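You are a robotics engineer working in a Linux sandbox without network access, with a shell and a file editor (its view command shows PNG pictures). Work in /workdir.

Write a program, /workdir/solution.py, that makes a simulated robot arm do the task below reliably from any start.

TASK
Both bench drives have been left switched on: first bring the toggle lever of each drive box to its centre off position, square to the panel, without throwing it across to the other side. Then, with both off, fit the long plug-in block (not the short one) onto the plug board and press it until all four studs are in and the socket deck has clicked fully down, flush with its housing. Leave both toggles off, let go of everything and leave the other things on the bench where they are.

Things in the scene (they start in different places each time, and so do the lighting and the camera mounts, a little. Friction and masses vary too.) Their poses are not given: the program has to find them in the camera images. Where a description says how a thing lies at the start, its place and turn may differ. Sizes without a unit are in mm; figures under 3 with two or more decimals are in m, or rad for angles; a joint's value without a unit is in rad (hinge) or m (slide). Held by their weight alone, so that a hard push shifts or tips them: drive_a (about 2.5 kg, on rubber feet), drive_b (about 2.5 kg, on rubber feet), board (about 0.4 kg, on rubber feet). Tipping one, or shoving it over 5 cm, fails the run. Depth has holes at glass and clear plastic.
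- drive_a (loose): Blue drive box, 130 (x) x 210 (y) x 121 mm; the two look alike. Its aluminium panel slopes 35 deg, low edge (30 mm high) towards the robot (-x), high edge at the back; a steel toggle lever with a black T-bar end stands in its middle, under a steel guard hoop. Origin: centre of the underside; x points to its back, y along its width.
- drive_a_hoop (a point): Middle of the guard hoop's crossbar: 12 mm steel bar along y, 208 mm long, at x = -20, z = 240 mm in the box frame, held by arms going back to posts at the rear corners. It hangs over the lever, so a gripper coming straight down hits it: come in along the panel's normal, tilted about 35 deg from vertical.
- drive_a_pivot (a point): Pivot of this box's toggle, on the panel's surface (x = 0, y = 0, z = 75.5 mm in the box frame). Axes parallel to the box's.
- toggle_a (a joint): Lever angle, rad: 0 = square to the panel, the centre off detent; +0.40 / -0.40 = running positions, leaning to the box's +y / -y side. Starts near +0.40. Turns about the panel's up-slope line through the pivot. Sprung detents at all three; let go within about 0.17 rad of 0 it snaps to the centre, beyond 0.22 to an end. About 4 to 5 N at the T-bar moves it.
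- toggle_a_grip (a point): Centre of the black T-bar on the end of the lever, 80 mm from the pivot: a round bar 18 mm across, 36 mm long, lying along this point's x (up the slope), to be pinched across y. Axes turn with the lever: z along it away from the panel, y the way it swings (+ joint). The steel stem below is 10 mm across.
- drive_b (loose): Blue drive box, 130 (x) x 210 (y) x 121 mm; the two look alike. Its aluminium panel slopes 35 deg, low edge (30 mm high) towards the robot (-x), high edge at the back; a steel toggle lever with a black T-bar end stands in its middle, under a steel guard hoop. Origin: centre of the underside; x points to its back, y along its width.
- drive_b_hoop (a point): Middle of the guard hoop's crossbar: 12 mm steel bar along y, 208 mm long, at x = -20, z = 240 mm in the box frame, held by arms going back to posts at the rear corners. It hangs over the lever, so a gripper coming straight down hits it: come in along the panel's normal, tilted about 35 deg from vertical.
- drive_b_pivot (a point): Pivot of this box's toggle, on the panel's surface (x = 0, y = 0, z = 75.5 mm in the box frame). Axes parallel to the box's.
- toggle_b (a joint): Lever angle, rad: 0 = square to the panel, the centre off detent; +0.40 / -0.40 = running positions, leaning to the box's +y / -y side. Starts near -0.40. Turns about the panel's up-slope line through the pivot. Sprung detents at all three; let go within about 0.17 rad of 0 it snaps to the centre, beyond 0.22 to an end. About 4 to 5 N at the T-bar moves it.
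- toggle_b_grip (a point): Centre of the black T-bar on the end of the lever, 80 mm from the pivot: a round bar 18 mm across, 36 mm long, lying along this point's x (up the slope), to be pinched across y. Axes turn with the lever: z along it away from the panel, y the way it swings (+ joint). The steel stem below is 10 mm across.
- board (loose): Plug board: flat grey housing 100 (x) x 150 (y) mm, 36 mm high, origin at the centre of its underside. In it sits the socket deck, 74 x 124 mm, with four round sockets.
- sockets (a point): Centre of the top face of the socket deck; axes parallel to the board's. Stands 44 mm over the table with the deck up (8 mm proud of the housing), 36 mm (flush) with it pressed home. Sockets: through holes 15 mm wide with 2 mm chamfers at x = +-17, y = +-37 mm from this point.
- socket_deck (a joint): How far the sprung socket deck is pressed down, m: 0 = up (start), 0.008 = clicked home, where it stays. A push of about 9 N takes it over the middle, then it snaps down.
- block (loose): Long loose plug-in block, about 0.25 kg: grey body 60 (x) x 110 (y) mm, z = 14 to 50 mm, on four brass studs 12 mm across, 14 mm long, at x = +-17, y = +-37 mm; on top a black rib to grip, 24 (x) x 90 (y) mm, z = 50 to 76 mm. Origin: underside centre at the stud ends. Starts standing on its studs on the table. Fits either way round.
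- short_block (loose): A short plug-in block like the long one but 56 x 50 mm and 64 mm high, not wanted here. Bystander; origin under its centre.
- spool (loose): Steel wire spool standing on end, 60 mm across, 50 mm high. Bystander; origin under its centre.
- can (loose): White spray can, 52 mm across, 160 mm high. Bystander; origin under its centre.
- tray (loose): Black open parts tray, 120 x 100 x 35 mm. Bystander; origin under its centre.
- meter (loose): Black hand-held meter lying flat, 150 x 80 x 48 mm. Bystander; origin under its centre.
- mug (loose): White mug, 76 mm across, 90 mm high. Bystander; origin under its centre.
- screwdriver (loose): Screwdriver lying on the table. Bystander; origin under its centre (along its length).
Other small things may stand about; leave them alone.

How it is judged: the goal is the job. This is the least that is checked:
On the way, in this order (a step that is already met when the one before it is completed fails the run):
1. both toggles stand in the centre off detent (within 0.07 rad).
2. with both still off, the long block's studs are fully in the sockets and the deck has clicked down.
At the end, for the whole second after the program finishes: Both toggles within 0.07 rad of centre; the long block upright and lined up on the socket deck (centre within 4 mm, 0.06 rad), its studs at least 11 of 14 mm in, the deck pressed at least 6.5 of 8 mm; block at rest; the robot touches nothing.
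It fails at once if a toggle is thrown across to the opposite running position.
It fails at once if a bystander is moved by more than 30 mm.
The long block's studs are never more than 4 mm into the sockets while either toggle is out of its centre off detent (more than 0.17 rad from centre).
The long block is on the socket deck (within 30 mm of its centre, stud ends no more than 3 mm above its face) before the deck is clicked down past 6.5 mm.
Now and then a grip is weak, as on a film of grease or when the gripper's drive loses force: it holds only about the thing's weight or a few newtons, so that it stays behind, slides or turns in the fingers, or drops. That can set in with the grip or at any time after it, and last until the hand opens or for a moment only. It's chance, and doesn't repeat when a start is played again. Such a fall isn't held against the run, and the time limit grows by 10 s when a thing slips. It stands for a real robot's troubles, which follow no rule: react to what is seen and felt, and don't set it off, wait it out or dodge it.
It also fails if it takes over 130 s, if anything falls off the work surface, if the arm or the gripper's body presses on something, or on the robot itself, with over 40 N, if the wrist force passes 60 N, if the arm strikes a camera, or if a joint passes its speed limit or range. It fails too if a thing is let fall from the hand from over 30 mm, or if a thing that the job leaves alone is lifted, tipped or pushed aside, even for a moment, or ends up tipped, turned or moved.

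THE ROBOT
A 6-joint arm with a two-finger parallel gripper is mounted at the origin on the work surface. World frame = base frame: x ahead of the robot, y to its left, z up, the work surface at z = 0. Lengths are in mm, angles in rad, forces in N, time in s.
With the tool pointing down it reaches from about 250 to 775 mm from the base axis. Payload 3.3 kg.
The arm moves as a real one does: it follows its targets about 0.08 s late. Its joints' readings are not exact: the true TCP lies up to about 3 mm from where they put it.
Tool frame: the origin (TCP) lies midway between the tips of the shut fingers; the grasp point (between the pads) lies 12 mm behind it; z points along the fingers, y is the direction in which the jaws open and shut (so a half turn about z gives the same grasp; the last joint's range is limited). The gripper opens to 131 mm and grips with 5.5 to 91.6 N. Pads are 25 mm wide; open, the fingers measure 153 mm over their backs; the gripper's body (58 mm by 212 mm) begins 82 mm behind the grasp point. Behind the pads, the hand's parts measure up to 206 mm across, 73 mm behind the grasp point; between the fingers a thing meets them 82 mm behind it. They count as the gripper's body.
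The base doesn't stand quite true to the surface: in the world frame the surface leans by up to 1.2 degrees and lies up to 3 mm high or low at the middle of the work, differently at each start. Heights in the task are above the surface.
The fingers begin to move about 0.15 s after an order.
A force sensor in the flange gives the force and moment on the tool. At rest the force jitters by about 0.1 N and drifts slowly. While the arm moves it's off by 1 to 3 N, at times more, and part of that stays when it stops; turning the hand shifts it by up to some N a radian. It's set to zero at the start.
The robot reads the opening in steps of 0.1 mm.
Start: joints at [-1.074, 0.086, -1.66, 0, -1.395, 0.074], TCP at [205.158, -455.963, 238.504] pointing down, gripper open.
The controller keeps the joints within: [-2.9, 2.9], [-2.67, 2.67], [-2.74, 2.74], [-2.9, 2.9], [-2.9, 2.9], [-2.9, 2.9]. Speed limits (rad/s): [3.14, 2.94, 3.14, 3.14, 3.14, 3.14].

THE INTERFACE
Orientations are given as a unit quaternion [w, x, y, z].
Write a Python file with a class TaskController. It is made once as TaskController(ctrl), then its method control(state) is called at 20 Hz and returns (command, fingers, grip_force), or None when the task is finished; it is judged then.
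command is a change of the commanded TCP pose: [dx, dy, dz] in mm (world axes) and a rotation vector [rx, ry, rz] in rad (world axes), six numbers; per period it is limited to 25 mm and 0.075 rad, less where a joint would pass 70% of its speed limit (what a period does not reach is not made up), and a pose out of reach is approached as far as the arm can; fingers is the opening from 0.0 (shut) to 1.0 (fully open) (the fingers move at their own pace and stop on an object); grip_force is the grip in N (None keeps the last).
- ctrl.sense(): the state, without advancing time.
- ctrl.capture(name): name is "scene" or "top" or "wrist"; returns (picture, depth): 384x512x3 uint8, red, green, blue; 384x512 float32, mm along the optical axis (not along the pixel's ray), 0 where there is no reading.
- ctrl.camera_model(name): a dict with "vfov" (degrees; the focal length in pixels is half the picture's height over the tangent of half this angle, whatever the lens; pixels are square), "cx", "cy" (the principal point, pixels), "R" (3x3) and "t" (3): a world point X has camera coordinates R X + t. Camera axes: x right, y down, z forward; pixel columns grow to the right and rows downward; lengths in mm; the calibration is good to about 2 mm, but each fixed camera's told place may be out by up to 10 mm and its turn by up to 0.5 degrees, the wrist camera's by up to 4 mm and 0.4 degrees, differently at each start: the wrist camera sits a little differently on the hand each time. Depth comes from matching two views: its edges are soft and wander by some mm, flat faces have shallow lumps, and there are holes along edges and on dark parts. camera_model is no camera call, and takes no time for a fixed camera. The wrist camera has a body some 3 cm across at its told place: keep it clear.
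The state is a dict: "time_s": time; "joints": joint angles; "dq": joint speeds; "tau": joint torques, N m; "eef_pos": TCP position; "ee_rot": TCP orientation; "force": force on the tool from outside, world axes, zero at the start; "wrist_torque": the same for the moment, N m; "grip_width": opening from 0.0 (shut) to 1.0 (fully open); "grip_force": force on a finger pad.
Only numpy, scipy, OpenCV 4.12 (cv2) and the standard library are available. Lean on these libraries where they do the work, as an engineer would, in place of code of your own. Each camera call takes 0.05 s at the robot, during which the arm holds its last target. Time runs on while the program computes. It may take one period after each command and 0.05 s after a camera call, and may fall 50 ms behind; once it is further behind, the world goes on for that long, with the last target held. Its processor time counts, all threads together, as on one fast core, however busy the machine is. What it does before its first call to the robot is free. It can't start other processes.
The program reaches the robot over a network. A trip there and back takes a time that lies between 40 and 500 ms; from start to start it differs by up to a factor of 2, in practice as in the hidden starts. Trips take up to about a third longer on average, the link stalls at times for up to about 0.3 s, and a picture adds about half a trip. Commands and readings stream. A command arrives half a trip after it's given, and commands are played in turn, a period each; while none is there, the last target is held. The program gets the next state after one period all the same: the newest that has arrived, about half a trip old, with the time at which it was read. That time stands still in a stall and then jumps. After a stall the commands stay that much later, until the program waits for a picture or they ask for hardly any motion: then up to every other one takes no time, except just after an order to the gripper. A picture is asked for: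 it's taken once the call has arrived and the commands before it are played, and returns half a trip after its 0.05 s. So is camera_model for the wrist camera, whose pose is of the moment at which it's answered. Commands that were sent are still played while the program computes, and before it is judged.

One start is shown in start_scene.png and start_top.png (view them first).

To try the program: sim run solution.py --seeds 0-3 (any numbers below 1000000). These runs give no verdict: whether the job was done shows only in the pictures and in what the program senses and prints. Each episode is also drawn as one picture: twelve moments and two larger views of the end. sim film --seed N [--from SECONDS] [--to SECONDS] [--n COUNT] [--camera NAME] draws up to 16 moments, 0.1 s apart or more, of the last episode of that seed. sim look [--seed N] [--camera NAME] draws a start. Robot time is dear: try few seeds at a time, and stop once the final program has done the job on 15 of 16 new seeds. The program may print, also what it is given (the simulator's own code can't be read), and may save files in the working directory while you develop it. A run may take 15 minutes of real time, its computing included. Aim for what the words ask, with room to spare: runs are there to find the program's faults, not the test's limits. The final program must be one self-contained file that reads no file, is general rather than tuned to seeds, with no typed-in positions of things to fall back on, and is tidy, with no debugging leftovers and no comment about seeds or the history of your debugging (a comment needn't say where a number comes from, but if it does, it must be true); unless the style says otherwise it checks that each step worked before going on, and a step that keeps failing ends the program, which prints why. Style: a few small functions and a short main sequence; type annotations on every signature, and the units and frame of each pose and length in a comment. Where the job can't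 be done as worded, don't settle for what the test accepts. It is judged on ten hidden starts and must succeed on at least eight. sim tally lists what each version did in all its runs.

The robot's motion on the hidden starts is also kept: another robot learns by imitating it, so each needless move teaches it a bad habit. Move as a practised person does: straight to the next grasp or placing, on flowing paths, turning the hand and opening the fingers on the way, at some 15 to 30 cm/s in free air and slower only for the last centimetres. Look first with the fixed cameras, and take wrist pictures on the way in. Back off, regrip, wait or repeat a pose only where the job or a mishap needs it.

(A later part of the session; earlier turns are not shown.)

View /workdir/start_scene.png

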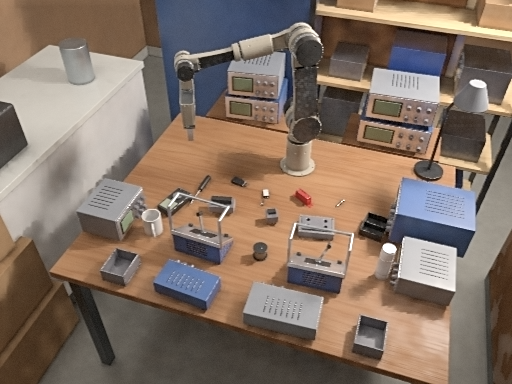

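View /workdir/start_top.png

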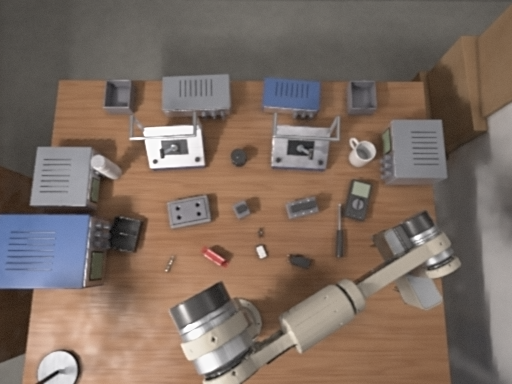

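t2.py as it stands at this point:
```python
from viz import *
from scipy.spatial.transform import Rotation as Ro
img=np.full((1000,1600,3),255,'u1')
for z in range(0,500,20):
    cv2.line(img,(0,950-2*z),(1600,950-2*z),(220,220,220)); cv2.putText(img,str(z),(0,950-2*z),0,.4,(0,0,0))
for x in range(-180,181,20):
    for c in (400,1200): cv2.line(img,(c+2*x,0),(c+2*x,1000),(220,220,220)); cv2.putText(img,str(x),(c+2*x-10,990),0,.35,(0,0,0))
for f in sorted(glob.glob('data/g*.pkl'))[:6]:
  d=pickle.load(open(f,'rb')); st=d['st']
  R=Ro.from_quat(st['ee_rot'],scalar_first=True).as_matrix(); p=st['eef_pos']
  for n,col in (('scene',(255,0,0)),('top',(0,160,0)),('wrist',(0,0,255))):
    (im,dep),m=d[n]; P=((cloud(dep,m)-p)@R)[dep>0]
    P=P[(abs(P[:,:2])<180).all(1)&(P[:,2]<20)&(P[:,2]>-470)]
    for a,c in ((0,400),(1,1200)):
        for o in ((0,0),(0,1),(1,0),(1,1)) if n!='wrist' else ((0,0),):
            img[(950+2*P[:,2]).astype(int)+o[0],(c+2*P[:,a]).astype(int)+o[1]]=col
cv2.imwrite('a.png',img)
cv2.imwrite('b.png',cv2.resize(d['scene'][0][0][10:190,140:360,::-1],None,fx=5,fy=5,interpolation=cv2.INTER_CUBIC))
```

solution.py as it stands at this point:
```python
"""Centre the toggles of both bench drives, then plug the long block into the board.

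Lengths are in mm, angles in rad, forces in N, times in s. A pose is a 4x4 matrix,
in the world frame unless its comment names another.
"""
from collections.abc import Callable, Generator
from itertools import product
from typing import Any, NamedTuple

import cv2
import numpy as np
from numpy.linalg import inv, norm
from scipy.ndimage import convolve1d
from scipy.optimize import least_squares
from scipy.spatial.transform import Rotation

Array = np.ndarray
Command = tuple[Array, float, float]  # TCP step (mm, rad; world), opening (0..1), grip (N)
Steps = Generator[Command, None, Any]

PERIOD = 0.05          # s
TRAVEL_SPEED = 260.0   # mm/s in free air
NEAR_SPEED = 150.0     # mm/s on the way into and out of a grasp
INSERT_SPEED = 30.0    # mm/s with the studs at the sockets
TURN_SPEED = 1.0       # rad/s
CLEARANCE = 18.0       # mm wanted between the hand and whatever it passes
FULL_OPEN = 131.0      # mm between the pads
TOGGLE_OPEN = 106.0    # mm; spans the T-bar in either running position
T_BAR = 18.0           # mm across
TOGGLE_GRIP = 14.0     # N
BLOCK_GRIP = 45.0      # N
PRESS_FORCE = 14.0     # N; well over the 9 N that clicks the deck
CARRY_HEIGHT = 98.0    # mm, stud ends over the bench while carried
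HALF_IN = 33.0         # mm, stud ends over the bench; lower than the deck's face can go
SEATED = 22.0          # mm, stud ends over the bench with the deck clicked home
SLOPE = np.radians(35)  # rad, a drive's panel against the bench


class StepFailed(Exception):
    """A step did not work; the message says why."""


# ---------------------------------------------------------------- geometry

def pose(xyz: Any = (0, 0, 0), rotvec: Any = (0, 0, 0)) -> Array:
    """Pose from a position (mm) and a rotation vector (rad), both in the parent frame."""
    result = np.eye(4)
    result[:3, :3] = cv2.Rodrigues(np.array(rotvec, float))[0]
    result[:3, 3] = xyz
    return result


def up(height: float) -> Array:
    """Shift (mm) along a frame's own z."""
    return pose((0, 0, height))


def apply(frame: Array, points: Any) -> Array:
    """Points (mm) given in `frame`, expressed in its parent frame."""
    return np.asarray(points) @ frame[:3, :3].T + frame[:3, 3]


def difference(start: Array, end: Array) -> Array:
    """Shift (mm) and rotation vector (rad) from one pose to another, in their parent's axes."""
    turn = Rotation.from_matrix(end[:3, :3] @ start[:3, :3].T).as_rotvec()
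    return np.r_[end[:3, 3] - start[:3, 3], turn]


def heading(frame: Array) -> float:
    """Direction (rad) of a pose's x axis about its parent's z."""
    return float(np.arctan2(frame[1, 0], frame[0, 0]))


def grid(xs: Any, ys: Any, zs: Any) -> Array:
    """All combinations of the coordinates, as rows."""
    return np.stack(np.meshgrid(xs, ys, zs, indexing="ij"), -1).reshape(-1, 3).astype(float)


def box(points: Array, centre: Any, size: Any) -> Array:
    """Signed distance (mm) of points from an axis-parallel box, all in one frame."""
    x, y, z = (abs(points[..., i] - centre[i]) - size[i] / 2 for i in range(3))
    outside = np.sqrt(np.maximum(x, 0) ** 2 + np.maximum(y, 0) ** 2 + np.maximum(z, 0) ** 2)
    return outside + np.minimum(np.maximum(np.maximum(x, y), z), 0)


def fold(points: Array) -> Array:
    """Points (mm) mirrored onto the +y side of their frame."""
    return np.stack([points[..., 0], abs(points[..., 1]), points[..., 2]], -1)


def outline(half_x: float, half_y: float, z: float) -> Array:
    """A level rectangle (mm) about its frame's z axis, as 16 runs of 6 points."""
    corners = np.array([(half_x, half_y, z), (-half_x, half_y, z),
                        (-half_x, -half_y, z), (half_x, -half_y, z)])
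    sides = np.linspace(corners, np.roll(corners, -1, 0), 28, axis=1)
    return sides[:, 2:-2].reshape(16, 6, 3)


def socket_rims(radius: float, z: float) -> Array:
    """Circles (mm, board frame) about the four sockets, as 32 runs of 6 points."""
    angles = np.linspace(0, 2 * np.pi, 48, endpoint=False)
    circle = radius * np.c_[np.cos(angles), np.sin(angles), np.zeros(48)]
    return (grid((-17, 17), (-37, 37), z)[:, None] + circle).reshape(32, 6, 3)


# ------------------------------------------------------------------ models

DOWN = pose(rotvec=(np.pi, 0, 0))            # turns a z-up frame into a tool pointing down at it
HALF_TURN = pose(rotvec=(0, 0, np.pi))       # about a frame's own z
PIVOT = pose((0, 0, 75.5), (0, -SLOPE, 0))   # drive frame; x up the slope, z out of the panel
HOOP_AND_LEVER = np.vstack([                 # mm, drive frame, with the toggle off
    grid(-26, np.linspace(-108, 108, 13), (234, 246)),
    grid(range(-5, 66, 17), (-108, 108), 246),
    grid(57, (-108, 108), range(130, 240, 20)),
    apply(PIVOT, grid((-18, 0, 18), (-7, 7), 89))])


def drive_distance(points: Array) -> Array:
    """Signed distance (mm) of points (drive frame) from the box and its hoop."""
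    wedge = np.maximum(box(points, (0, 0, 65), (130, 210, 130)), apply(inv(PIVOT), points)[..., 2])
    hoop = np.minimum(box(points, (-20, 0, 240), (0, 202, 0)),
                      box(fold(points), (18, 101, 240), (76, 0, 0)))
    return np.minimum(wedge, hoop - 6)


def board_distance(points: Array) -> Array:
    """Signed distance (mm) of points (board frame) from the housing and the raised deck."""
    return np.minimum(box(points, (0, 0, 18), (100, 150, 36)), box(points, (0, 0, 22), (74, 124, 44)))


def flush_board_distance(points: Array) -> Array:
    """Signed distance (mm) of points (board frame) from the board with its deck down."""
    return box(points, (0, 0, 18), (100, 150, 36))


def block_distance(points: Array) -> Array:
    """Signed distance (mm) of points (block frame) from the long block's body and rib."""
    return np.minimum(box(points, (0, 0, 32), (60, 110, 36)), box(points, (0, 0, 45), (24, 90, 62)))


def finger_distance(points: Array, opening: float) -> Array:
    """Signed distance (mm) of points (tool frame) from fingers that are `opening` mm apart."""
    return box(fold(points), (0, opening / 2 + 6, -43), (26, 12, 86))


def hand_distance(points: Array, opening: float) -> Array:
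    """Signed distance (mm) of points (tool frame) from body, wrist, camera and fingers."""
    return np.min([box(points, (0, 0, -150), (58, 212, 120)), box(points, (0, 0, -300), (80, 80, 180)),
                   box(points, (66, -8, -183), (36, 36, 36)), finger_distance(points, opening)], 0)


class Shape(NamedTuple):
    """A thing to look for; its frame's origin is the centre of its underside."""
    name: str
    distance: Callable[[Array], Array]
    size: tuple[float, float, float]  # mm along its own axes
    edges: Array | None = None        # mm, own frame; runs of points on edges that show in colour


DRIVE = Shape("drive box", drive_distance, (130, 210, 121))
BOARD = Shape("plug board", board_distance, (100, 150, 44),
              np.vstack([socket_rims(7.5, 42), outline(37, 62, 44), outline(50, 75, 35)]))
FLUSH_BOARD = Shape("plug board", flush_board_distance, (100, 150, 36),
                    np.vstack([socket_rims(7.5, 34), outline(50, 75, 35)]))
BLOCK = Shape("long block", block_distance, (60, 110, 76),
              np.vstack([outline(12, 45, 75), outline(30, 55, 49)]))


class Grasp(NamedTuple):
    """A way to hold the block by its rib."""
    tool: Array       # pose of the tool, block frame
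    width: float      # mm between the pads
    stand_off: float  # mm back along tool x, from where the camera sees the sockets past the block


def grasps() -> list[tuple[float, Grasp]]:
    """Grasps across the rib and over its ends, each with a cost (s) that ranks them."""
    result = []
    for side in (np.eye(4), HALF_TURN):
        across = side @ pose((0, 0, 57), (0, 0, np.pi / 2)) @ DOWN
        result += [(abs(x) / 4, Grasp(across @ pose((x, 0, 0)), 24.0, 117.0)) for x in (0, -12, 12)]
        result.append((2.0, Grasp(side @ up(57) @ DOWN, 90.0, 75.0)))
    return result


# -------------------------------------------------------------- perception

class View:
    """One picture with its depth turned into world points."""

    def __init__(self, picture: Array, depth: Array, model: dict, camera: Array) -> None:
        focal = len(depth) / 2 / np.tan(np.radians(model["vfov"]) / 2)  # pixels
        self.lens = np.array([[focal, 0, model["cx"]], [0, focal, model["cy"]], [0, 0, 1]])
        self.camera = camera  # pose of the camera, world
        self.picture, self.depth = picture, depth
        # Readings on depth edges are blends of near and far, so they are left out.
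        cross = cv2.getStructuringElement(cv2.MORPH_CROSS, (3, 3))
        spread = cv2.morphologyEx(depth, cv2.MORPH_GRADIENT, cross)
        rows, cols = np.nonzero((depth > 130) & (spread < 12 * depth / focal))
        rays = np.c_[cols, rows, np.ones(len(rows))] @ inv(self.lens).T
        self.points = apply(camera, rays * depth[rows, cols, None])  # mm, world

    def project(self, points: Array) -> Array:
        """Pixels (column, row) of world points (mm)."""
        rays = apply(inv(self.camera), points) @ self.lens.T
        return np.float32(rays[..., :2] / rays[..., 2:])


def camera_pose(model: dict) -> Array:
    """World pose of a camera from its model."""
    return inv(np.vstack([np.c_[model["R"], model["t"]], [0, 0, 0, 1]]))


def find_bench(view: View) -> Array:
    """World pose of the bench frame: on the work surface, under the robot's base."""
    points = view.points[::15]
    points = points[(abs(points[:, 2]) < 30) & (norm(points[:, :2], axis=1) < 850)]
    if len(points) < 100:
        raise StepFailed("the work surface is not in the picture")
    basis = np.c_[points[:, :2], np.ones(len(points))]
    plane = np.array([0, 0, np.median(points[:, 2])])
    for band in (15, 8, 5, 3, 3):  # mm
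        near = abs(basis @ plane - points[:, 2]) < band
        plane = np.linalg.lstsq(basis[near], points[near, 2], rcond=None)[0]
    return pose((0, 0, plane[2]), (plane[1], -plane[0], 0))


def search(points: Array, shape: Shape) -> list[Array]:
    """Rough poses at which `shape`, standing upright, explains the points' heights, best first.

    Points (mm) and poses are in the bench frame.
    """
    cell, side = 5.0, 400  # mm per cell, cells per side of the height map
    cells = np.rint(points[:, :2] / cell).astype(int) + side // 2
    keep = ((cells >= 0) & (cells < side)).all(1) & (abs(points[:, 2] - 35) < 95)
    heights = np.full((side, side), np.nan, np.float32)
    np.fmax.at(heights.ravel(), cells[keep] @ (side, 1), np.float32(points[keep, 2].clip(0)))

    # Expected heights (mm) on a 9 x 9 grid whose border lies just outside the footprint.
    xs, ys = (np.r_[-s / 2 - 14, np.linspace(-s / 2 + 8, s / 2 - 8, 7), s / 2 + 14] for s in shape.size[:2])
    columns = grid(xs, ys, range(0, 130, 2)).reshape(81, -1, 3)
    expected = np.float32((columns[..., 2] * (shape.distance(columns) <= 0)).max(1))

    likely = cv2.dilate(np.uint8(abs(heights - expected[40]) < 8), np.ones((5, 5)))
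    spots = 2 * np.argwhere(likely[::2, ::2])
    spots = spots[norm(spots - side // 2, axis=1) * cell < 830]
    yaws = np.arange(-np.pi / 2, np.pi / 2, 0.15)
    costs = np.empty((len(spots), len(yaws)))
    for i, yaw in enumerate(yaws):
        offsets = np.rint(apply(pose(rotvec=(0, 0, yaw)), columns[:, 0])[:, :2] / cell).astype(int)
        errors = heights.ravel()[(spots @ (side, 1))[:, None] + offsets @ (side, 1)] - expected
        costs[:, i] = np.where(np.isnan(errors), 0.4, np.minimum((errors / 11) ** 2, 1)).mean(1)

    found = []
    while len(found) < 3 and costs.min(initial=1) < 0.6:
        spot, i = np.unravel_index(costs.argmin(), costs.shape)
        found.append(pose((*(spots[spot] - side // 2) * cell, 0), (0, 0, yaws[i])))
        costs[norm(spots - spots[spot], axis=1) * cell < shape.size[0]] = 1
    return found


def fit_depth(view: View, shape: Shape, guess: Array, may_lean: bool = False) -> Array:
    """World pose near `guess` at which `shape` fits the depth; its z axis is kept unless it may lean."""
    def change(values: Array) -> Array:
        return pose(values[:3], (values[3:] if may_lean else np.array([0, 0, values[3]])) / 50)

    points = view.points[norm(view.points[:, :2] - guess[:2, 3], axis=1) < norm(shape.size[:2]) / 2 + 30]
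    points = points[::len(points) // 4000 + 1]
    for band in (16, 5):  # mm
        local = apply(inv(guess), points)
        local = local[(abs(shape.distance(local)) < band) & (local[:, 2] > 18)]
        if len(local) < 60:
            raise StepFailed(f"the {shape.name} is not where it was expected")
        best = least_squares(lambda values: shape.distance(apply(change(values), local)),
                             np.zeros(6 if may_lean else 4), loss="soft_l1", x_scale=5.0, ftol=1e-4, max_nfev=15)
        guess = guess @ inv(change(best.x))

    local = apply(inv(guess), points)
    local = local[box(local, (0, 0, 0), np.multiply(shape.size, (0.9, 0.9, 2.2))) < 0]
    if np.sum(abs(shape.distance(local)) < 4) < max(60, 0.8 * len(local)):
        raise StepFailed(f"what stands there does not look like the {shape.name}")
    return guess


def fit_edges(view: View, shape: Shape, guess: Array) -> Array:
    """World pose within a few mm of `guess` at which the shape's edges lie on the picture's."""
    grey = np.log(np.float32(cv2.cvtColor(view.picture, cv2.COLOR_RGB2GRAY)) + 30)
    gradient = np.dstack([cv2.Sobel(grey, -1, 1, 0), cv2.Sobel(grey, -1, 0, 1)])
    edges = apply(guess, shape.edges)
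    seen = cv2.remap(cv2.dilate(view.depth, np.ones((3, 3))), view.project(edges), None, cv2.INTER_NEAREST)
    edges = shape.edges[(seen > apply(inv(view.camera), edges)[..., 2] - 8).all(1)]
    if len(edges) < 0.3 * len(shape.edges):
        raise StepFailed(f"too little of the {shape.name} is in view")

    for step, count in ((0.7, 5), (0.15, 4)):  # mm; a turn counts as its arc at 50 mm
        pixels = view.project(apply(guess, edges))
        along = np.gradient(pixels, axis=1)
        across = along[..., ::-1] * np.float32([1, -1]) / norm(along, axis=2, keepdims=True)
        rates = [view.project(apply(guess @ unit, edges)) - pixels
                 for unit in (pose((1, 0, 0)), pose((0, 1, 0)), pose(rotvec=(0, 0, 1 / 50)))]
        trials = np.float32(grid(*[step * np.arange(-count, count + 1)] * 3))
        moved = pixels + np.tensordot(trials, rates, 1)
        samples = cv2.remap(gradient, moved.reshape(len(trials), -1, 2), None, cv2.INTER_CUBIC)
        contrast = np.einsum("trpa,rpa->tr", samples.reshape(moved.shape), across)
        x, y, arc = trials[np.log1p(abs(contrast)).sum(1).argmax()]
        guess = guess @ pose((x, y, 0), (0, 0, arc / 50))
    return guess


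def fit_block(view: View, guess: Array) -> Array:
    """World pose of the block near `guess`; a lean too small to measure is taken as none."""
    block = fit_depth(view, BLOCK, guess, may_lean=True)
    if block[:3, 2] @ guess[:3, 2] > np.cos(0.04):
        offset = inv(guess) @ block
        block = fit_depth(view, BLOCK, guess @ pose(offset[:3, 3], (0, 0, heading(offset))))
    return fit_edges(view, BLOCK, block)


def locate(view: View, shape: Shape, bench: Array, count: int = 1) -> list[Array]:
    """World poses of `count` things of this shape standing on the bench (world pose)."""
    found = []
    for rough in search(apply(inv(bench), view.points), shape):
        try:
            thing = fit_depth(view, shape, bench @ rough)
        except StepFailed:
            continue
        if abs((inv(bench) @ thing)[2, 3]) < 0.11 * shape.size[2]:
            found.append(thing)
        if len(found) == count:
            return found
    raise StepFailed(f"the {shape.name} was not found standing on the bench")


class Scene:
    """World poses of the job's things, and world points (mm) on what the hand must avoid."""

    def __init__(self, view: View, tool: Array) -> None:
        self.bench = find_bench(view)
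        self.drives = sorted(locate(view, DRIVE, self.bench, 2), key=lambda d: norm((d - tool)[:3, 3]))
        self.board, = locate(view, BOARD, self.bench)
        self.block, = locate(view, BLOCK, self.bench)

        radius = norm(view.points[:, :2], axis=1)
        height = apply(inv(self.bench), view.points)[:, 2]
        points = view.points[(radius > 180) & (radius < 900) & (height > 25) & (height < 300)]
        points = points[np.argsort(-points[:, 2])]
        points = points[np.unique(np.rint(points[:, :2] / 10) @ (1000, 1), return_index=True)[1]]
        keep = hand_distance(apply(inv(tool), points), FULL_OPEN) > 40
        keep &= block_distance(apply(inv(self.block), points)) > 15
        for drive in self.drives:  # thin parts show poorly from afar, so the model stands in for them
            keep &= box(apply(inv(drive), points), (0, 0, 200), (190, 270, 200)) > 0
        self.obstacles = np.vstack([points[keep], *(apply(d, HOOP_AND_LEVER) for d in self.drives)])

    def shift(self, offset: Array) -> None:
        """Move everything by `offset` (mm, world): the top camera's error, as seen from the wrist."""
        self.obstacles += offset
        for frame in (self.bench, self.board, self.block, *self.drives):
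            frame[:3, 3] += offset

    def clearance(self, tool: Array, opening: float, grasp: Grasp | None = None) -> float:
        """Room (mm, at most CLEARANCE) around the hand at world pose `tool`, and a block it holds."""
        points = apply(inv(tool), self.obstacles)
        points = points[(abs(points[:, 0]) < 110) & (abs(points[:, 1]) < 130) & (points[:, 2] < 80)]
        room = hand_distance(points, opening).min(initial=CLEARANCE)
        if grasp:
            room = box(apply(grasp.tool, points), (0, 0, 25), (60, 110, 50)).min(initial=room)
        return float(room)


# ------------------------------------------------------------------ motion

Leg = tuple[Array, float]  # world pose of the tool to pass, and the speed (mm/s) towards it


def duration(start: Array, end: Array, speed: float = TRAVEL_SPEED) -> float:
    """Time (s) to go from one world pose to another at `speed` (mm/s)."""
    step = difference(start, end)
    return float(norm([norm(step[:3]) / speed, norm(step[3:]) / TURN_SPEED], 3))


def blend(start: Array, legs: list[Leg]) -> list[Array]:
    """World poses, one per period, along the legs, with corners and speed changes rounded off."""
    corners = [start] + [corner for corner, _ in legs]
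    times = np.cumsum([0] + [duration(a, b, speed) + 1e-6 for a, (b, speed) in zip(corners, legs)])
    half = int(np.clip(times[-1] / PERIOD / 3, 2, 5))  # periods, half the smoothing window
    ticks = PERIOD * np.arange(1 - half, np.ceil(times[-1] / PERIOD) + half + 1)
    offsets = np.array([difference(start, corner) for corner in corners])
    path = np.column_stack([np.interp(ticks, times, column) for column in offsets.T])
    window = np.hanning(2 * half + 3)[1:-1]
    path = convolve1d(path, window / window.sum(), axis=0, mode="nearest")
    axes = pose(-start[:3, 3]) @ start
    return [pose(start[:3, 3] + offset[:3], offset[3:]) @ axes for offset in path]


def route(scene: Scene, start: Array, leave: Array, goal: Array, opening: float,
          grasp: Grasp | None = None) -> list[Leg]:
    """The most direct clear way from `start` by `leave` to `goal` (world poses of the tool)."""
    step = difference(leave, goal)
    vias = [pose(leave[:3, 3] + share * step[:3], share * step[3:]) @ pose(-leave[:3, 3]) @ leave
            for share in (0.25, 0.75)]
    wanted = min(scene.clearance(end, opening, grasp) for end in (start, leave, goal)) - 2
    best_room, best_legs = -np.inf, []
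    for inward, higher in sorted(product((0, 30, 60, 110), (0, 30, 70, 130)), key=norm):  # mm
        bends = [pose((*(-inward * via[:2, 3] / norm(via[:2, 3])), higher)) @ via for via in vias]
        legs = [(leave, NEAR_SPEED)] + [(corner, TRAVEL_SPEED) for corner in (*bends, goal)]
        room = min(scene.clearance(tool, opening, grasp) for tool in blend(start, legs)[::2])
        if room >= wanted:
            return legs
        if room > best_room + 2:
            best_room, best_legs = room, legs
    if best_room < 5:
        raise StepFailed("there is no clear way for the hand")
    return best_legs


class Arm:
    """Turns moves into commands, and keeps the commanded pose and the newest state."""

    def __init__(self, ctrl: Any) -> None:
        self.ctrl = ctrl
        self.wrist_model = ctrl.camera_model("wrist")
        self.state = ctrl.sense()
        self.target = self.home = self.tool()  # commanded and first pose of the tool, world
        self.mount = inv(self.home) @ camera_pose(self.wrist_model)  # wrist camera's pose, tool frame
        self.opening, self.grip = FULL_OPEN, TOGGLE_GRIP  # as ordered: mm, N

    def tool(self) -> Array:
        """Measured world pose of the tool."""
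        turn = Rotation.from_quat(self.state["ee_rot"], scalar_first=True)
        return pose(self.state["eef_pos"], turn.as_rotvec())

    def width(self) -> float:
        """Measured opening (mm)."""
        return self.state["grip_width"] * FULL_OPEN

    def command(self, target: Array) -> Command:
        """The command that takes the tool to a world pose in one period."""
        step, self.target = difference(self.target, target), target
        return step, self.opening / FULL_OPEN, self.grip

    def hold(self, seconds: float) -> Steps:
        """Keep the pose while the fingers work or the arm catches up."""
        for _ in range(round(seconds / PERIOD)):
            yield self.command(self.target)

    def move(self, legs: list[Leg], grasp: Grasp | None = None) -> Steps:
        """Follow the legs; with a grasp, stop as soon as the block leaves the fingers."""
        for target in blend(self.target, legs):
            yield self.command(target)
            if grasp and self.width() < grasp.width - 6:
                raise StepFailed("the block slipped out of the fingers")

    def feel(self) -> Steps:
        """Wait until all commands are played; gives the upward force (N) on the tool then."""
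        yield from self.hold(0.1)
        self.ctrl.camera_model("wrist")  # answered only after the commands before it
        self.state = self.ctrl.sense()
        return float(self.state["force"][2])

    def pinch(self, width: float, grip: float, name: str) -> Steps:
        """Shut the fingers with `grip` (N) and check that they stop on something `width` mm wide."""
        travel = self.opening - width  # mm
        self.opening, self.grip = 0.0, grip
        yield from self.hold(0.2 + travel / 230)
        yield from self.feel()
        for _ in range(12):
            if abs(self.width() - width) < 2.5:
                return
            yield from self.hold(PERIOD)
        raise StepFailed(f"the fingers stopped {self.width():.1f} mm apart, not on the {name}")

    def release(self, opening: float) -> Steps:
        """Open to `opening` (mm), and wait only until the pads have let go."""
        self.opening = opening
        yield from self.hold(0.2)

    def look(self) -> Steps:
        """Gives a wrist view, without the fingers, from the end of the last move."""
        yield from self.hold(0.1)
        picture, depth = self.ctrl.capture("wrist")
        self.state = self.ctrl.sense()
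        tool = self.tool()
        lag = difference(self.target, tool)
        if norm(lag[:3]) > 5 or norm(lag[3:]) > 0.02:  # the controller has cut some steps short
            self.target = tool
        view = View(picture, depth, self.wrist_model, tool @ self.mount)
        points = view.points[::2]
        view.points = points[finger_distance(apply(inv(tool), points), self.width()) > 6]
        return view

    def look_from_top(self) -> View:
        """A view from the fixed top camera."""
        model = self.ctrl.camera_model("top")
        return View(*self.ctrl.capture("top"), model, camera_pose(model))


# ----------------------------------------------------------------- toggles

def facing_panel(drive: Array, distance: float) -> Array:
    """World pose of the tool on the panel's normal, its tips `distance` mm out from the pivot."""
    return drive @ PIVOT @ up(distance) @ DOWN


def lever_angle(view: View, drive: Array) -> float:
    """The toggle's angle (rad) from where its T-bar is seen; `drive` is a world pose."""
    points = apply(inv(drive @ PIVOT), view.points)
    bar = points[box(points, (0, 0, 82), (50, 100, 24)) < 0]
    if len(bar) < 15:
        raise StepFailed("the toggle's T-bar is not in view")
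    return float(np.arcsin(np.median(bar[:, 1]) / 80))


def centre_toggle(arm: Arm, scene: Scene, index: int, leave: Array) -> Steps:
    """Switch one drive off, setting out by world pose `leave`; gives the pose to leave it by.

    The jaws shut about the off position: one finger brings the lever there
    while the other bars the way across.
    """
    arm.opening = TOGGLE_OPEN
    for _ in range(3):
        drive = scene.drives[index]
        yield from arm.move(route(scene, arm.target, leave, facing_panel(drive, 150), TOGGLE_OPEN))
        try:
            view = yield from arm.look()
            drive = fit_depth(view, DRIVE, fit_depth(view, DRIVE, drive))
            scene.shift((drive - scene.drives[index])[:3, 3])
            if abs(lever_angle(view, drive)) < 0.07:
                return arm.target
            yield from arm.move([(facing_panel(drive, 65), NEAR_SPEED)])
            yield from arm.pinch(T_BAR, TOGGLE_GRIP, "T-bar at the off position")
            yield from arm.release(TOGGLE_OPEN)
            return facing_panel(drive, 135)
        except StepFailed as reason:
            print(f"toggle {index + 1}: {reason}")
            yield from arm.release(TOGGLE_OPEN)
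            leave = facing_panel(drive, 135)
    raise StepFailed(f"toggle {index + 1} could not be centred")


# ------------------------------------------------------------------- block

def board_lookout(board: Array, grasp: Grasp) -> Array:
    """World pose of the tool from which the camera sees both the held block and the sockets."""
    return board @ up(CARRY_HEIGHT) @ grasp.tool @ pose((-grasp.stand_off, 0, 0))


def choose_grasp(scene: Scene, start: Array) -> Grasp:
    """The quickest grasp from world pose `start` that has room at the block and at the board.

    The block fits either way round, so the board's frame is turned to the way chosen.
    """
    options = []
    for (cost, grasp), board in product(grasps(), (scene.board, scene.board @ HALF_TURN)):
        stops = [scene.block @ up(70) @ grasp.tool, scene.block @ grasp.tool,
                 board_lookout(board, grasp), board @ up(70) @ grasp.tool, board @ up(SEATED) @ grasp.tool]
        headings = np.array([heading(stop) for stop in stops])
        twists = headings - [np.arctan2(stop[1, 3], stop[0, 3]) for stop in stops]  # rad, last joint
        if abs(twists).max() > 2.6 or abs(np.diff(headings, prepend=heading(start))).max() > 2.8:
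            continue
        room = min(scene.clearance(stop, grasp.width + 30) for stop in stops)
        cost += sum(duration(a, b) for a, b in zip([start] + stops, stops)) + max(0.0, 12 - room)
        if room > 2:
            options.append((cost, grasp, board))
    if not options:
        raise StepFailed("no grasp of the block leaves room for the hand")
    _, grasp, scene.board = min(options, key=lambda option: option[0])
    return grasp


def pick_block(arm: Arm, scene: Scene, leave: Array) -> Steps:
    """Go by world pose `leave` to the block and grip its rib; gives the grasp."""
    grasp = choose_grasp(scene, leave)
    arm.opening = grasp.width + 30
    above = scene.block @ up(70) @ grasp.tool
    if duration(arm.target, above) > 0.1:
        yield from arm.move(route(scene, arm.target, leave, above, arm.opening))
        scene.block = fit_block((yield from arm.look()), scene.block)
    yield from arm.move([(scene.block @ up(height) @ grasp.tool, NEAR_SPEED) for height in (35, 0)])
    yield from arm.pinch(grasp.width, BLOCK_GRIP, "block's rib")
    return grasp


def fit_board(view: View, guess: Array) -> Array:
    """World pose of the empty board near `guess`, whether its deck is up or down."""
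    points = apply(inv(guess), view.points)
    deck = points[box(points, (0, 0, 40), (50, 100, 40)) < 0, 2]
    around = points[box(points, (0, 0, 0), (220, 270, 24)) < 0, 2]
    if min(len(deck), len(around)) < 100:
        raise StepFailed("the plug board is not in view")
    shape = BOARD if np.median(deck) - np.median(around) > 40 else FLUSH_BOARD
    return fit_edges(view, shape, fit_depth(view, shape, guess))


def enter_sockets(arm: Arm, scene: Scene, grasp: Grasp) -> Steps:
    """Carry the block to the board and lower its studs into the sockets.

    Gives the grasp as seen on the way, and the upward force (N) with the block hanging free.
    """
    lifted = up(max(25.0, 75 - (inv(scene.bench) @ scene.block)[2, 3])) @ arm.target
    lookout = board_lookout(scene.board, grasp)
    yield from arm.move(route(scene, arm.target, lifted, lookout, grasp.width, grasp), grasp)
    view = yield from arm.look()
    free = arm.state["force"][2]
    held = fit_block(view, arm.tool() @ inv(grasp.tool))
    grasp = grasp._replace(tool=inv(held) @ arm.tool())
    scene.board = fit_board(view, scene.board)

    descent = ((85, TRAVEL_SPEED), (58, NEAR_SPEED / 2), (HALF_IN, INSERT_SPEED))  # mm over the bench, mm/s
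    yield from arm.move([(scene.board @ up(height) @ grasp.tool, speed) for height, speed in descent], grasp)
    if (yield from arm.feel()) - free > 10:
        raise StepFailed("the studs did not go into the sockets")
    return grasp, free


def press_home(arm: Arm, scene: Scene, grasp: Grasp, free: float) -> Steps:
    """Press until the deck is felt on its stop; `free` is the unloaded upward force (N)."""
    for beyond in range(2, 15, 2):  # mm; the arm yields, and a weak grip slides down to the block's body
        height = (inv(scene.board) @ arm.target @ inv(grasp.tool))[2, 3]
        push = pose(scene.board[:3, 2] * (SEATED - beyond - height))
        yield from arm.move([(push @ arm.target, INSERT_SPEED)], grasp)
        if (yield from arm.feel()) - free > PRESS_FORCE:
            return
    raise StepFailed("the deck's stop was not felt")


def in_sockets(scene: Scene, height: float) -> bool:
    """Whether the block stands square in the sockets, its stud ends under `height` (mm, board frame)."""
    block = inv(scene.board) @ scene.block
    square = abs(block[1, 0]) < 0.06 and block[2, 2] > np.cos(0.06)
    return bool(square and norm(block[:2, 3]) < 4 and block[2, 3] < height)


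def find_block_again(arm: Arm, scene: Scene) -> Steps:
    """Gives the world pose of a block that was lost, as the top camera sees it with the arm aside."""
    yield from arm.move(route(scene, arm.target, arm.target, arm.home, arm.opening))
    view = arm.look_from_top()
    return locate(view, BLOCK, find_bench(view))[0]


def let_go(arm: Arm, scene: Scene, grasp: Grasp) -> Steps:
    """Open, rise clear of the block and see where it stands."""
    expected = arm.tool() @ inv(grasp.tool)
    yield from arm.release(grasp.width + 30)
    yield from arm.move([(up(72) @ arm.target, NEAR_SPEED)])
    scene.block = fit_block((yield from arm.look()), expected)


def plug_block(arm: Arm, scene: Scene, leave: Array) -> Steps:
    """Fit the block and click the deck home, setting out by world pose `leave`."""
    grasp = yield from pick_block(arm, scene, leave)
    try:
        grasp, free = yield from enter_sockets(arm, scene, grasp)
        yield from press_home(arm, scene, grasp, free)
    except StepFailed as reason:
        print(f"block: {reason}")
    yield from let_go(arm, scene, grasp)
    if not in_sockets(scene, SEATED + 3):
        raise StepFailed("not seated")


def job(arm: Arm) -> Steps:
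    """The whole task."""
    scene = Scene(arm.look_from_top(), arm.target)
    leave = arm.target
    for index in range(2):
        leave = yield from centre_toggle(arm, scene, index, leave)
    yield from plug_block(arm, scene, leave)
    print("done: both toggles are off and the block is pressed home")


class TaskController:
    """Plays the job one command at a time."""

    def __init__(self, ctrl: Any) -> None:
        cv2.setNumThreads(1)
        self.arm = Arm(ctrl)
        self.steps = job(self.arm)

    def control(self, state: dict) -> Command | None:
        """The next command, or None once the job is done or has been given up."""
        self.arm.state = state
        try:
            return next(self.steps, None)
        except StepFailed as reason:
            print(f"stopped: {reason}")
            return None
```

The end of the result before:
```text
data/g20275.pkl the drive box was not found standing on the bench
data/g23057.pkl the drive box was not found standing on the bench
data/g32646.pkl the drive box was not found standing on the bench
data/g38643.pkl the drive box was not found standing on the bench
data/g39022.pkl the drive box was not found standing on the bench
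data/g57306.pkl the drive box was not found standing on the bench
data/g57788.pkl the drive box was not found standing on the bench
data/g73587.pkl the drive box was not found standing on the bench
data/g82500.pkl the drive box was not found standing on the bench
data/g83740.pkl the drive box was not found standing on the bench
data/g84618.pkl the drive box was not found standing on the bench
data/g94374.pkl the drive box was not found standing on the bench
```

```bash
cd /workdir; sed 's/^    if np.sum(abs(shape.distance(local)) < 4).*/    print(shape.name,guess[:3,3].round(),len(local),[round(np.mean(abs(shape.distance(local))<t),2) for t in (4,6)])\n    if 0:/' solution.py > dbg.py; cat > t7.py <<'E'
from dbg import *
import glob,pickle
for f in sorted(glob.glob('data/g*.pkl'))[:5]:
    d=pickle.load(open(f,'rb'));(im,dep),m=d['top']; v=View(im,dep,m,camera_pose(m));B=find_bench(v)
    for sh in (DRIVE,BOARD,BLOCK):
        for r in search(apply(inv(B),v.points),sh):
            try: T=fit_depth(v,sh,B@r); print('     ',(inv(B)@T)[2,3].round(1),round(heading(T),2))
            except StepFailed: pass
E
python3 t7.py | sed 's/np.float64//g' | paste - -
```

```text
drive box [659. 246.  -2.] 705 [(0.73), (0.89)]	      -0.4 -0.19
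drive box [ 622. -242.   -8.] 1428 [(0.74), (0.89)]	      2.8 -0.09
drive box [405. 643.   6.] 521 [(0.31), (0.49)]	      0.6 -0.04
plug board [411. 198.  -4.] 828 [(0.83), (0.91)]	      -1.3 0.19
plug board [ 431. -438.  -23.] 764 [(0.71), (0.84)]	      -9.1 -1.73
plug board [ 625. -483.   -7.] 424 [(0.25), (0.41)]	      8.3 0.89
long block [ 434. -212.  -10.] 378 [(0.84), (0.98)]	      -0.2 0.14
long block [ 598. -484.   -5.] 202 [(0.21), (0.33)]	      10.0 0.45
long block [196. 499.  12.] 425 [(0.33), (0.39)]	      8.3 -1.57
drive box [673. 269.  20.] 695 [(0.72), (0.89)]	      2.4 -0.15
drive box [ 646. -273.   10.] 1405 [(0.74), (0.88)]	      1.8 -0.01
drive box [ 676. -390.   12.] 913 [(0.4), (0.57)]	      5.2 0.47
plug board [480. 227.  15.] 796 [(0.83), (0.92)]	      -0.4 0.07
plug board [ 473. -371.   -3.] 730 [(0.74), (0.86)]	      -9.4 -1.68
long block [ 452. -165.   10.] 373 [(0.84), (0.97)]	      1.0 -1.1
long block [ 694. -458.   14.] 175 [(0.21), (0.33)]	      7.6 0.97
long block [454. -10.  12.] 372 [(0.3), (0.39)]	      0.2 -0.04
drive box [529. 307.  -1.] 671 [(0.79), (0.92)]	      2.7 -0.08
drive box [ 622. -285.   -6.] 1273 [(0.75), (0.9)]	      2.9 0.27
drive box [ 707. -398.  -16.] 644 [(0.18), (0.29)]	      -4.8 -0.48
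plug board [373. 368.  -2.] 819 [(0.85), (0.93)]	      -1.4 -0.12
plug board [ 440. -428.  -16.] 754 [(0.74), (0.85)]	      -9.7 -1.44
plug board [ 723. -443.   -1.] 215 [(0.22), (0.35)]	      10.4 -1.88
long block [ 372. -259.   -3.] 368 [(0.84), (0.98)]	      0.6 -0.93
long block [ 695. -448.   -3.] 157 [(0.33), (0.4)]	      8.1 -1.69
drive box [ 686. -238.    2.] 1342 [(0.75), (0.9)]	      3.1 0.19
drive box [635. 272.  -1.] 1318 [(0.73), (0.88)]	      2.9 -0.14
plug board [ 497. -317.    1.] 760 [(0.82), (0.92)]	      -0.6 0.22
plug board [ 451. -504.   -4.] 684 [(0.75), (0.9)]	      -7.5 -1.29
plug board [741.   7.   4.] 605 [(0.3), (0.51)]	      7.1 0.82
long block [457. 240.  -2.] 371 [(0.88), (0.98)]	      -0.6 1.34
long block [ 611. -469.   13.] 226 [(0.26), (0.35)]	      10.9 -1.72
long block [438.  40.  -2.] 345 [(0.3), (0.37)]	      -1.8 0.38
drive box [652. 295.   5.] 766 [(0.69), (0.87)]	      3.7 0.29
drive box [ 557. -307.    5.] 678 [(0.75), (0.86)]	      0.7 0.03
drive box [402. 668.   4.] 410 [(0.4), (0.55)]	      1.5 -0.04
plug board [470. 217.   2.] 832 [(0.84), (0.91)]	      -1.2 -0.09
plug board [ 469. -489.   -5.] 735 [(0.72), (0.87)]	      -9.8 1.4
plug board [696. -37.   7.] 656 [(0.46), (0.66)]	      4.9 1.54
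long block [ 313. -346.    5.] 402 [(0.85), (0.97)]	      -0.7 0.96
long block [ 632. -498.   12.] 169 [(0.22), (0.35)]	      7.9 1.54
long block [792. 248.   1.] 238 [(0.38), (0.5)]	      0.3 -0.36
```

```bash
cd /workdir; python3 - <<'E'
s=open('solution.py').read()
s=s.replace("< 4) < max(60, 0.8 * len(local))","< 6) < max(60, 0.72 * len(local))")
s=s.replace("BLOCK_GRIP = 45.0      # N","BLOCK_GRIP = 20.0      # N; light, so that the pads slide before a press grows too hard")
a=s.index("def pick_block"); b=s.index("def fit_board")
s=s[:a]+'''def pick_block(arm: Arm, scene: Scene, grasp: Grasp) -> Steps:
    """From above the block, go down and grip its rib; gives the unloaded upward force (N)."""
    scene.block = fit_block((yield from arm.look()), scene.block)
    free = arm.state["force"][2]
    yield from arm.move([(scene.block @ up(height) @ grasp.tool, NEAR_SPEED) for height in (35, 0)])
    yield from arm.pinch(grasp.width, BLOCK_GRIP, "block's rib")
    return free


'''+s[b:]
a=s.index("def find_block_again"); b=s.index("def job")
s=s[:a]+'''def put_back(arm: Arm, scene: Scene, grasp: Grasp) -> Steps:
    """Set the carried block down where it was picked up."""
    above = scene.block @ up(50) @ grasp.tool
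    yield from arm.move(route(scene, arm.target, arm.target, above, grasp.width, grasp))
    arm.grip = BLOCK_GRIP / 2  # lets the block slide and right itself as it lands
    yield from arm.move([(scene.block @ grasp.tool, INSERT_SPEED)])
    yield from arm.feel()


def find_block(view: View, bench: Array, guesses: list[Array]) -> Array:
    """World pose of the block: near one of the guesses, or anywhere on bench or board (world poses)."""
    levels = (bench @ up(height) for height in (0, SEATED, 38))
    anywhere = (level @ rough for level in levels for rough in search(apply(inv(level), view.points), BLOCK))
    for guess in chain(guesses, anywhere):
        with suppress(StepFailed):
            return fit_block(view, guess)
    raise StepFailed("the long block is not to be seen with its rib up")


def let_go(arm: Arm, scene: Scene, grasp: Grasp) -> Steps:
    """Open, rise over the place where the block was last held, and see where it stands."""
    tool = arm.tool()
    yield from arm.release(grasp.width + 30)
    yield from arm.move(route(scene, arm.target, up(30) @ arm.target, up(70) @ tool, arm.opening))
    try:
        scene.block = find_block((yield from arm.look()), scene.bench, [tool @ inv(grasp.tool)])
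    except StepFailed:  # get out of the top camera's way and look from there
        yield from arm.move(route(scene, arm.target, arm.target, arm.home, arm.opening))
        view = arm.look_from_top()
        bench = find_bench(view)
        scene.block = scene.bench @ inv(bench) @ find_block(view, bench, [])


def plug_block(arm: Arm, scene: Scene, leave: Array) -> Steps:
    """Fit the block and click the deck home, setting out by world pose `leave`."""
    for _ in range(4):
        grasp = choose_grasp(scene, leave)
        arm.opening = grasp.width + 30
        yield from arm.move(route(scene, arm.target, leave, scene.block @ up(70) @ grasp.tool, arm.opening))
        try:
            free = yield from pick_block(arm, scene, grasp)
            if not in_sockets(scene, HALF_IN):
                grasp, free = yield from enter_sockets(arm, scene, grasp)
            yield from press_home(arm, scene, grasp, free)
        except StepFailed as reason:
            print(f"block: {reason}")
            height = (inv(scene.bench) @ arm.tool() @ inv(grasp.tool))[2, 3]
            if abs(arm.width() - grasp.width) < 6 and height > CARRY_HEIGHT - 20:
                yield from put_back(arm, scene, grasp)
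        yield from let_go(arm, scene, grasp)
        if in_sockets(scene, SEATED + 3):
            return
        leave = arm.target
    raise StepFailed("the block could not be seated")


'''+s[b:]
s=s.replace("from itertools import product","from contextlib import suppress\nfrom itertools import chain, product")
open('solution.py','w').write(s)
E
OMP_NUM_THREADS=1 OPENBLAS_NUM_THREADS=1 python3 t.py; cat solution.py devtail.py > dev.py; sim run dev.py --seeds 0-3
```

```text
data/g20275.pkl 0.29 24.0 0 2.3s js0.20 det0 room18 | 2.9s js0.45 det0 room18 | 3.5s js0.62 det0 room18 | 2.1s js0.19 det0 room16 q5 -0.51 q6 2.11 q3 -2.20
data/g23057.pkl 0.27 24.0 0 2.3s js0.24 det0 room18 | 3.2s js0.43 det0 room18 | 2.9s js0.42 det0 room18 | 2.5s js0.14 det0 room17 q5 -0.57 q6 1.36 q3 -2.13
data/g32646.pkl 0.31 24.0 0 2.4s js0.28 det0 room18 | 3.4s js0.56 det0 room18 | 3.3s js0.48 det0 room18 | 3.1s js0.22 det0 room17 q5 -0.62 q6 1.48 q3 -2.33
data/g38643.pkl 0.25 24.0 0 2.6s js0.24 det0 room18 | 3.1s js0.50 det0 room18 | 1.7s js0.34 det0 room18 | 2.9s js0.16 det0 room16 q5 -0.56 q6 1.35 q3 -2.13
data/g39022.pkl 0.25 24.0 0 2.1s js0.30 det0 room18 | 3.2s js0.30 det0 room18 | 3.7s js0.20 det0 room18 | 3.5s js0.15 det0 room18 q5 -0.44 q6 1.18 q3 -2.20
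data/g57306.pkl 0.25 24.0 0 2.1s js0.19 det0 room18 | 3.0s js0.21 det0 room18 | 3.0s js0.67 det0 room18 | 1.9s js0.18 det0 room18 q5 -0.37 q6 1.99 q3 -2.27
data/g57788.pkl 0.25 24.0 0 2.4s js0.28 det0 room18 | 3.1s js0.41 det0 room18 | 2.4s js0.16 det0 room18 | 3.0s js0.31 det0 room18 q5 -0.42 q6 2.26 q3 -2.19
data/g73587.pkl 0.26 24.0 0 2.4s js0.23 det0 room18 | 2.7s js0.23 det0 room18 | 2.1s js0.50 det0 room18 | 3.2s js0.33 det29 room18 q5 -0.46 q6 2.12 q3 -2.31
data/g82500.pkl 0.26 24.0 0 2.6s js0.26 det0 room18 | 2.8s js0.80 det60 room18 | 3.0s js0.47 det0 room18 | 2.4s js0.16 det30 room16 q5 -0.61 q6 1.45 q3 -2.28
data/g83740.pkl 0.25 24.0 0 2.4s js0.27 det0 room18 | 2.6s js0.60 det29 room18 | 3.1s js0.32 det0 room18 | 2.1s js0.40 det0 room18 q5 -0.52 q6 2.57 q3 -2.23
data/g84618.pkl 0.29 90.0 0 2.1s js0.21 det0 room18 | 2.8s js0.33 det0 room18 | 1.8s js0.26 det0 room18 | 3.2s js0.25 det0 room16 q5 -0.45 q6 0.97 q3 -2.17
data/g94374.pkl 0.28 24.0 0 2.7s js0.14 det0 room18 | 2.8s js0.19 det0 room18 | 2.6s js0.17 det0 room18 | 3.1s js0.25 det0 room18 q5 -0.39 q6 1.25 q3 -2.20
seed 0: ran (26.48 s, 0.22 s of it while the program computed)
  peaks (forces smoothed over 0.04 s; joint_speed as a share of its limit): {'wrist_N': 40.9, 'joint_speed': 0.42}
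  printed:
    0.17 route (array([0., 0., 0.]), 18.0) 20ms
    3.86 lever_angle -0.364 4ms
    5.81 feel [-4.8  -0.71 -3.06] [ 0.46 -0.5  -0.34] 17.6
    6.00 route (array([0., 0., 0.]), 18.0) 23ms
    9.70 lever_angle 0.451 3ms
    11.63 feel [-6.25  0.01 -3.02] [0.65 0.79 0.83] 17.6
    11.82 choose_grasp (24.0, array([0., 0.]), 18.0, 18.0) 35ms
    11.82 route (array([0., 0., 0.]), 18.0) 27ms
    14.88 fit_block [ 7.07  6.63  6.06  0.   -0.    0.6 ] 95ms
    16.32 feel [-3.33  0.06 -2.08] [-0.68 -0.1  -1.04] 23.9
    16.32 in_sockets (False, array([  63.61, -350.49,    6.46,   -0.  ,    0.  ,   53.9 ])) 0ms
    16.32 route (array([ 0., -0.,  0.]), 18.0) 23ms
    19.86 fit_block [-1.89 -0.19  1.17  0.   -0.    0.5 ] 79ms
    19.86 fit_board [-2.56  8.07  4.12 -0.   -0.    0.15] 84ms
    22.48 feel [ 1.68  0.42 -1.63] [ 0.3  -0.39  0.48] 23.9
    23.57 feel [-4.63 -6.49 40.22] [ 0.4  -0.3   3.29] 23.9
    23.77 route (array([0., 0., 0.]), 18.0) 6ms
    25.02 fit_block [-0.28  1.46  0.37  0.    0.   -0.37] 71ms
    25.02 in_sockets (True, array([ 0.11,  1.11, 23.66, -0.05, -0.03, -0.38])) 0ms
    done: both toggles are off and the block is pressed home
    /workdir/data/r57788.pkl
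seed 1: ran (30.19 s, 0.15 s of it while the program computed)
  peaks (forces smoothed over 0.04 s; joint_speed as a share of its limit): {'wrist_N': 35.65, 'joint_speed': 0.55}
  printed:
    0.24 route (array([0., 0., 0.]), 18.0) 27ms
    4.39 lever_angle 0.413 4ms
    6.44 feel [ 0.17  3.54 -4.81] [ 0.27  0.3  -0.46] 17.6
    6.64 route (array([0., 0., 0.]), 18.0) 34ms
    10.93 lever_angle -0.361 3ms
    13.17 feel [-0.29  2.79  1.9 ] [-0.14 -0.94 -0.68] 17.6
    13.37 choose_grasp (24.0, array([0., 0.]), 18.0, 18.0) 35ms
    13.37 route (array([0., 0., 0.]), 18.0) 29ms
    17.50 fit_block [-4.36  4.5   7.89 -0.    0.    0.86] 67ms
    19.09 feel [ 0.29  4.61 -1.92] [-0.23 -0.16 -0.5 ] 23.9
    19.09 in_sockets (False, array([  81.78, -614.1 ,    9.31,   -0.  ,   -0.  ,  -45.96])) 0ms
    19.09 route (array([0., 0., 0.]), 18.0) 40ms
    22.93 fit_block [-1.   -0.49  0.87 -0.    0.    0.17] 63ms
    22.93 fit_board [ 3.99  0.14  4.94 -0.   -0.    0.14] 83ms
    25.73 feel [-1.85  6.01 -1.74] [ 0.11 -0.23  0.42] 23.9
    26.97 feel [-5.61  1.15 35.48] [ 0.24 -0.16  2.4 ] 23.9
    27.17 route (array([0., 0., 0.]), 18.0) 9ms
    28.65 fit_block [-1.73 -0.08  0.49 -0.   -0.   -2.61] 60ms
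    28.65 in_sockets (True, array([-1.5 , -0.15, 22.89,  0.06, -0.02, -2.61])) 0ms
    done: both toggles are off and the block is pressed home
    /workdir/data/r32646.pkl
seed 2: ran (26.79 s, 0.37 s of it while the program computed)
  peaks (forces smoothed over 0.04 s; joint_speed as a share of its limit): {'wrist_N': 33.16, 'joint_speed': 0.47}
  printed:
    0.16 route (array([ 0., -0.,  0.]), 18.0) 15ms
    3.69 lever_angle -0.403 7ms
    5.84 feel [-0.88  1.73  1.84] [ 1.06 -1.25  0.73] 17.6
    6.04 route (array([0., 0., 0.]), 18.0) 18ms
    9.78 lever_angle 0.434 4ms
    11.75 feel [-0.14  3.17 -3.17] [1.49 1.63 0.75] 17.6
    11.95 choose_grasp (24.0, array([0., 0.]), 18.0, 18.0) 53ms
    11.95 route (array([0., 0., 0.]), 18.0) 27ms
    15.43 fit_block [-4.07  1.62  2.24  0.   -0.    0.82] 67ms
    17.01 feel [-0.88  0.73  0.89] [-0.16 -0.5  -0.27] 23.9
    17.01 in_sockets (False, array([ -53.95, -384.85,    3.17,    0.  ,   -0.  ,  -64.47])) 0ms
    17.01 route (array([0., 0., 0.]), 18.0) 21ms
    20.04 fit_block [ 1.28  3.49  0.82 -0.   -0.   -0.39] 71ms
    20.04 fit_board [ 5.32  6.27  2.92 -0.   -0.   -1.13] 115ms
    22.77 feel [-6.64  2.44 -0.7 ] [-0.39 -0.44  0.21] 23.9
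    23.83 feel [-10.85  -0.41  31.98] [-0.14 -0.44  2.13] 23.9
    24.03 route (array([ 0.,  0., -0.]), 18.0) 9ms
    25.27 fit_block [-0.35 -0.1   0.24  0.    0.   -0.1 ] 68ms
    25.27 in_sockets (True, array([-0.53, -0.49, 22.37,  0.01,  0.03, -0.11])) 0ms
    done: both toggles are off and the block is pressed home
    /workdir/data/r23057.pkl
seed 3: ran (26.56 s, 0.38 s of it while the program computed)
  peaks (forces smoothed over 0.04 s; joint_speed as a share of its limit): {'wrist_N': 35.07, 'joint_speed': 0.66}
  printed:
    0.18 route (array([0., 0., 0.]), 18.0) 20ms
    3.73 lever_angle 0.386 4ms
    5.78 feel [-2.86  0.07 -0.91] [ 0.24  0.73 -0.34] 17.7
    5.97 route (array([0., 0., 0.]), 18.0) 26ms
    9.62 lever_angle -0.387 4ms
    11.59 feel [-2.72 -0.6  -0.77] [ 0.31 -0.94  0.27] 17.7
    11.79 choose_grasp (24.0, array([0., 0.]), 18.0, 18.0) 35ms
    11.79 route (array([ 0., -0.,  0.]), 18.0) 39ms
    15.44 fit_block [ 0.79  6.75  1.7  -0.   -0.    0.38] 91ms
    17.11 feel [-1.89 -1.63 -0.27] [-0.25 -0.37 -0.33] 23.9
    17.11 in_sockets (False, array([ -35.21, -339.67,    1.55,   -0.  ,   -0.  ,   -0.53])) 0ms
    17.11 route (array([ 0., -0.,  0.]), 18.0) 15ms
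    19.70 fit_block [0.92 2.12 1.26 0.   0.   0.43] 79ms
    19.70 fit_board [ 2.37  1.76  3.18 -0.    0.   -1.32] 122ms
    22.40 feel [-1.6  -1.28 -3.05] [ 0.07 -0.2   0.42] 23.9
    23.52 feel [-9.45 -1.62 33.69] [ 0.26 -0.23  2.61] 23.9
    23.72 route (array([0., 0., 0.]), 18.0) 6ms
    25.02 fit_block [-0.88 -2.84  0.46  0.    0.   -0.22] 75ms
    25.02 in_sockets (True, array([-0.57, -3.09, 23.07,  0.02, -0.03, -0.17])) 0ms
    done: both toggles are off and the block is pressed home
    /workdir/data/r57306.pkl
seed 0 drawn, picture: /workdir/pics/film_18_0.png
seed 1 drawn, picture: /workdir/pics/film_18_1.png
seed 2 drawn, picture: /workdir/pics/film_18_2.png
seed 3 drawn, picture: /workdir/pics/film_18_3.png
4 run
```

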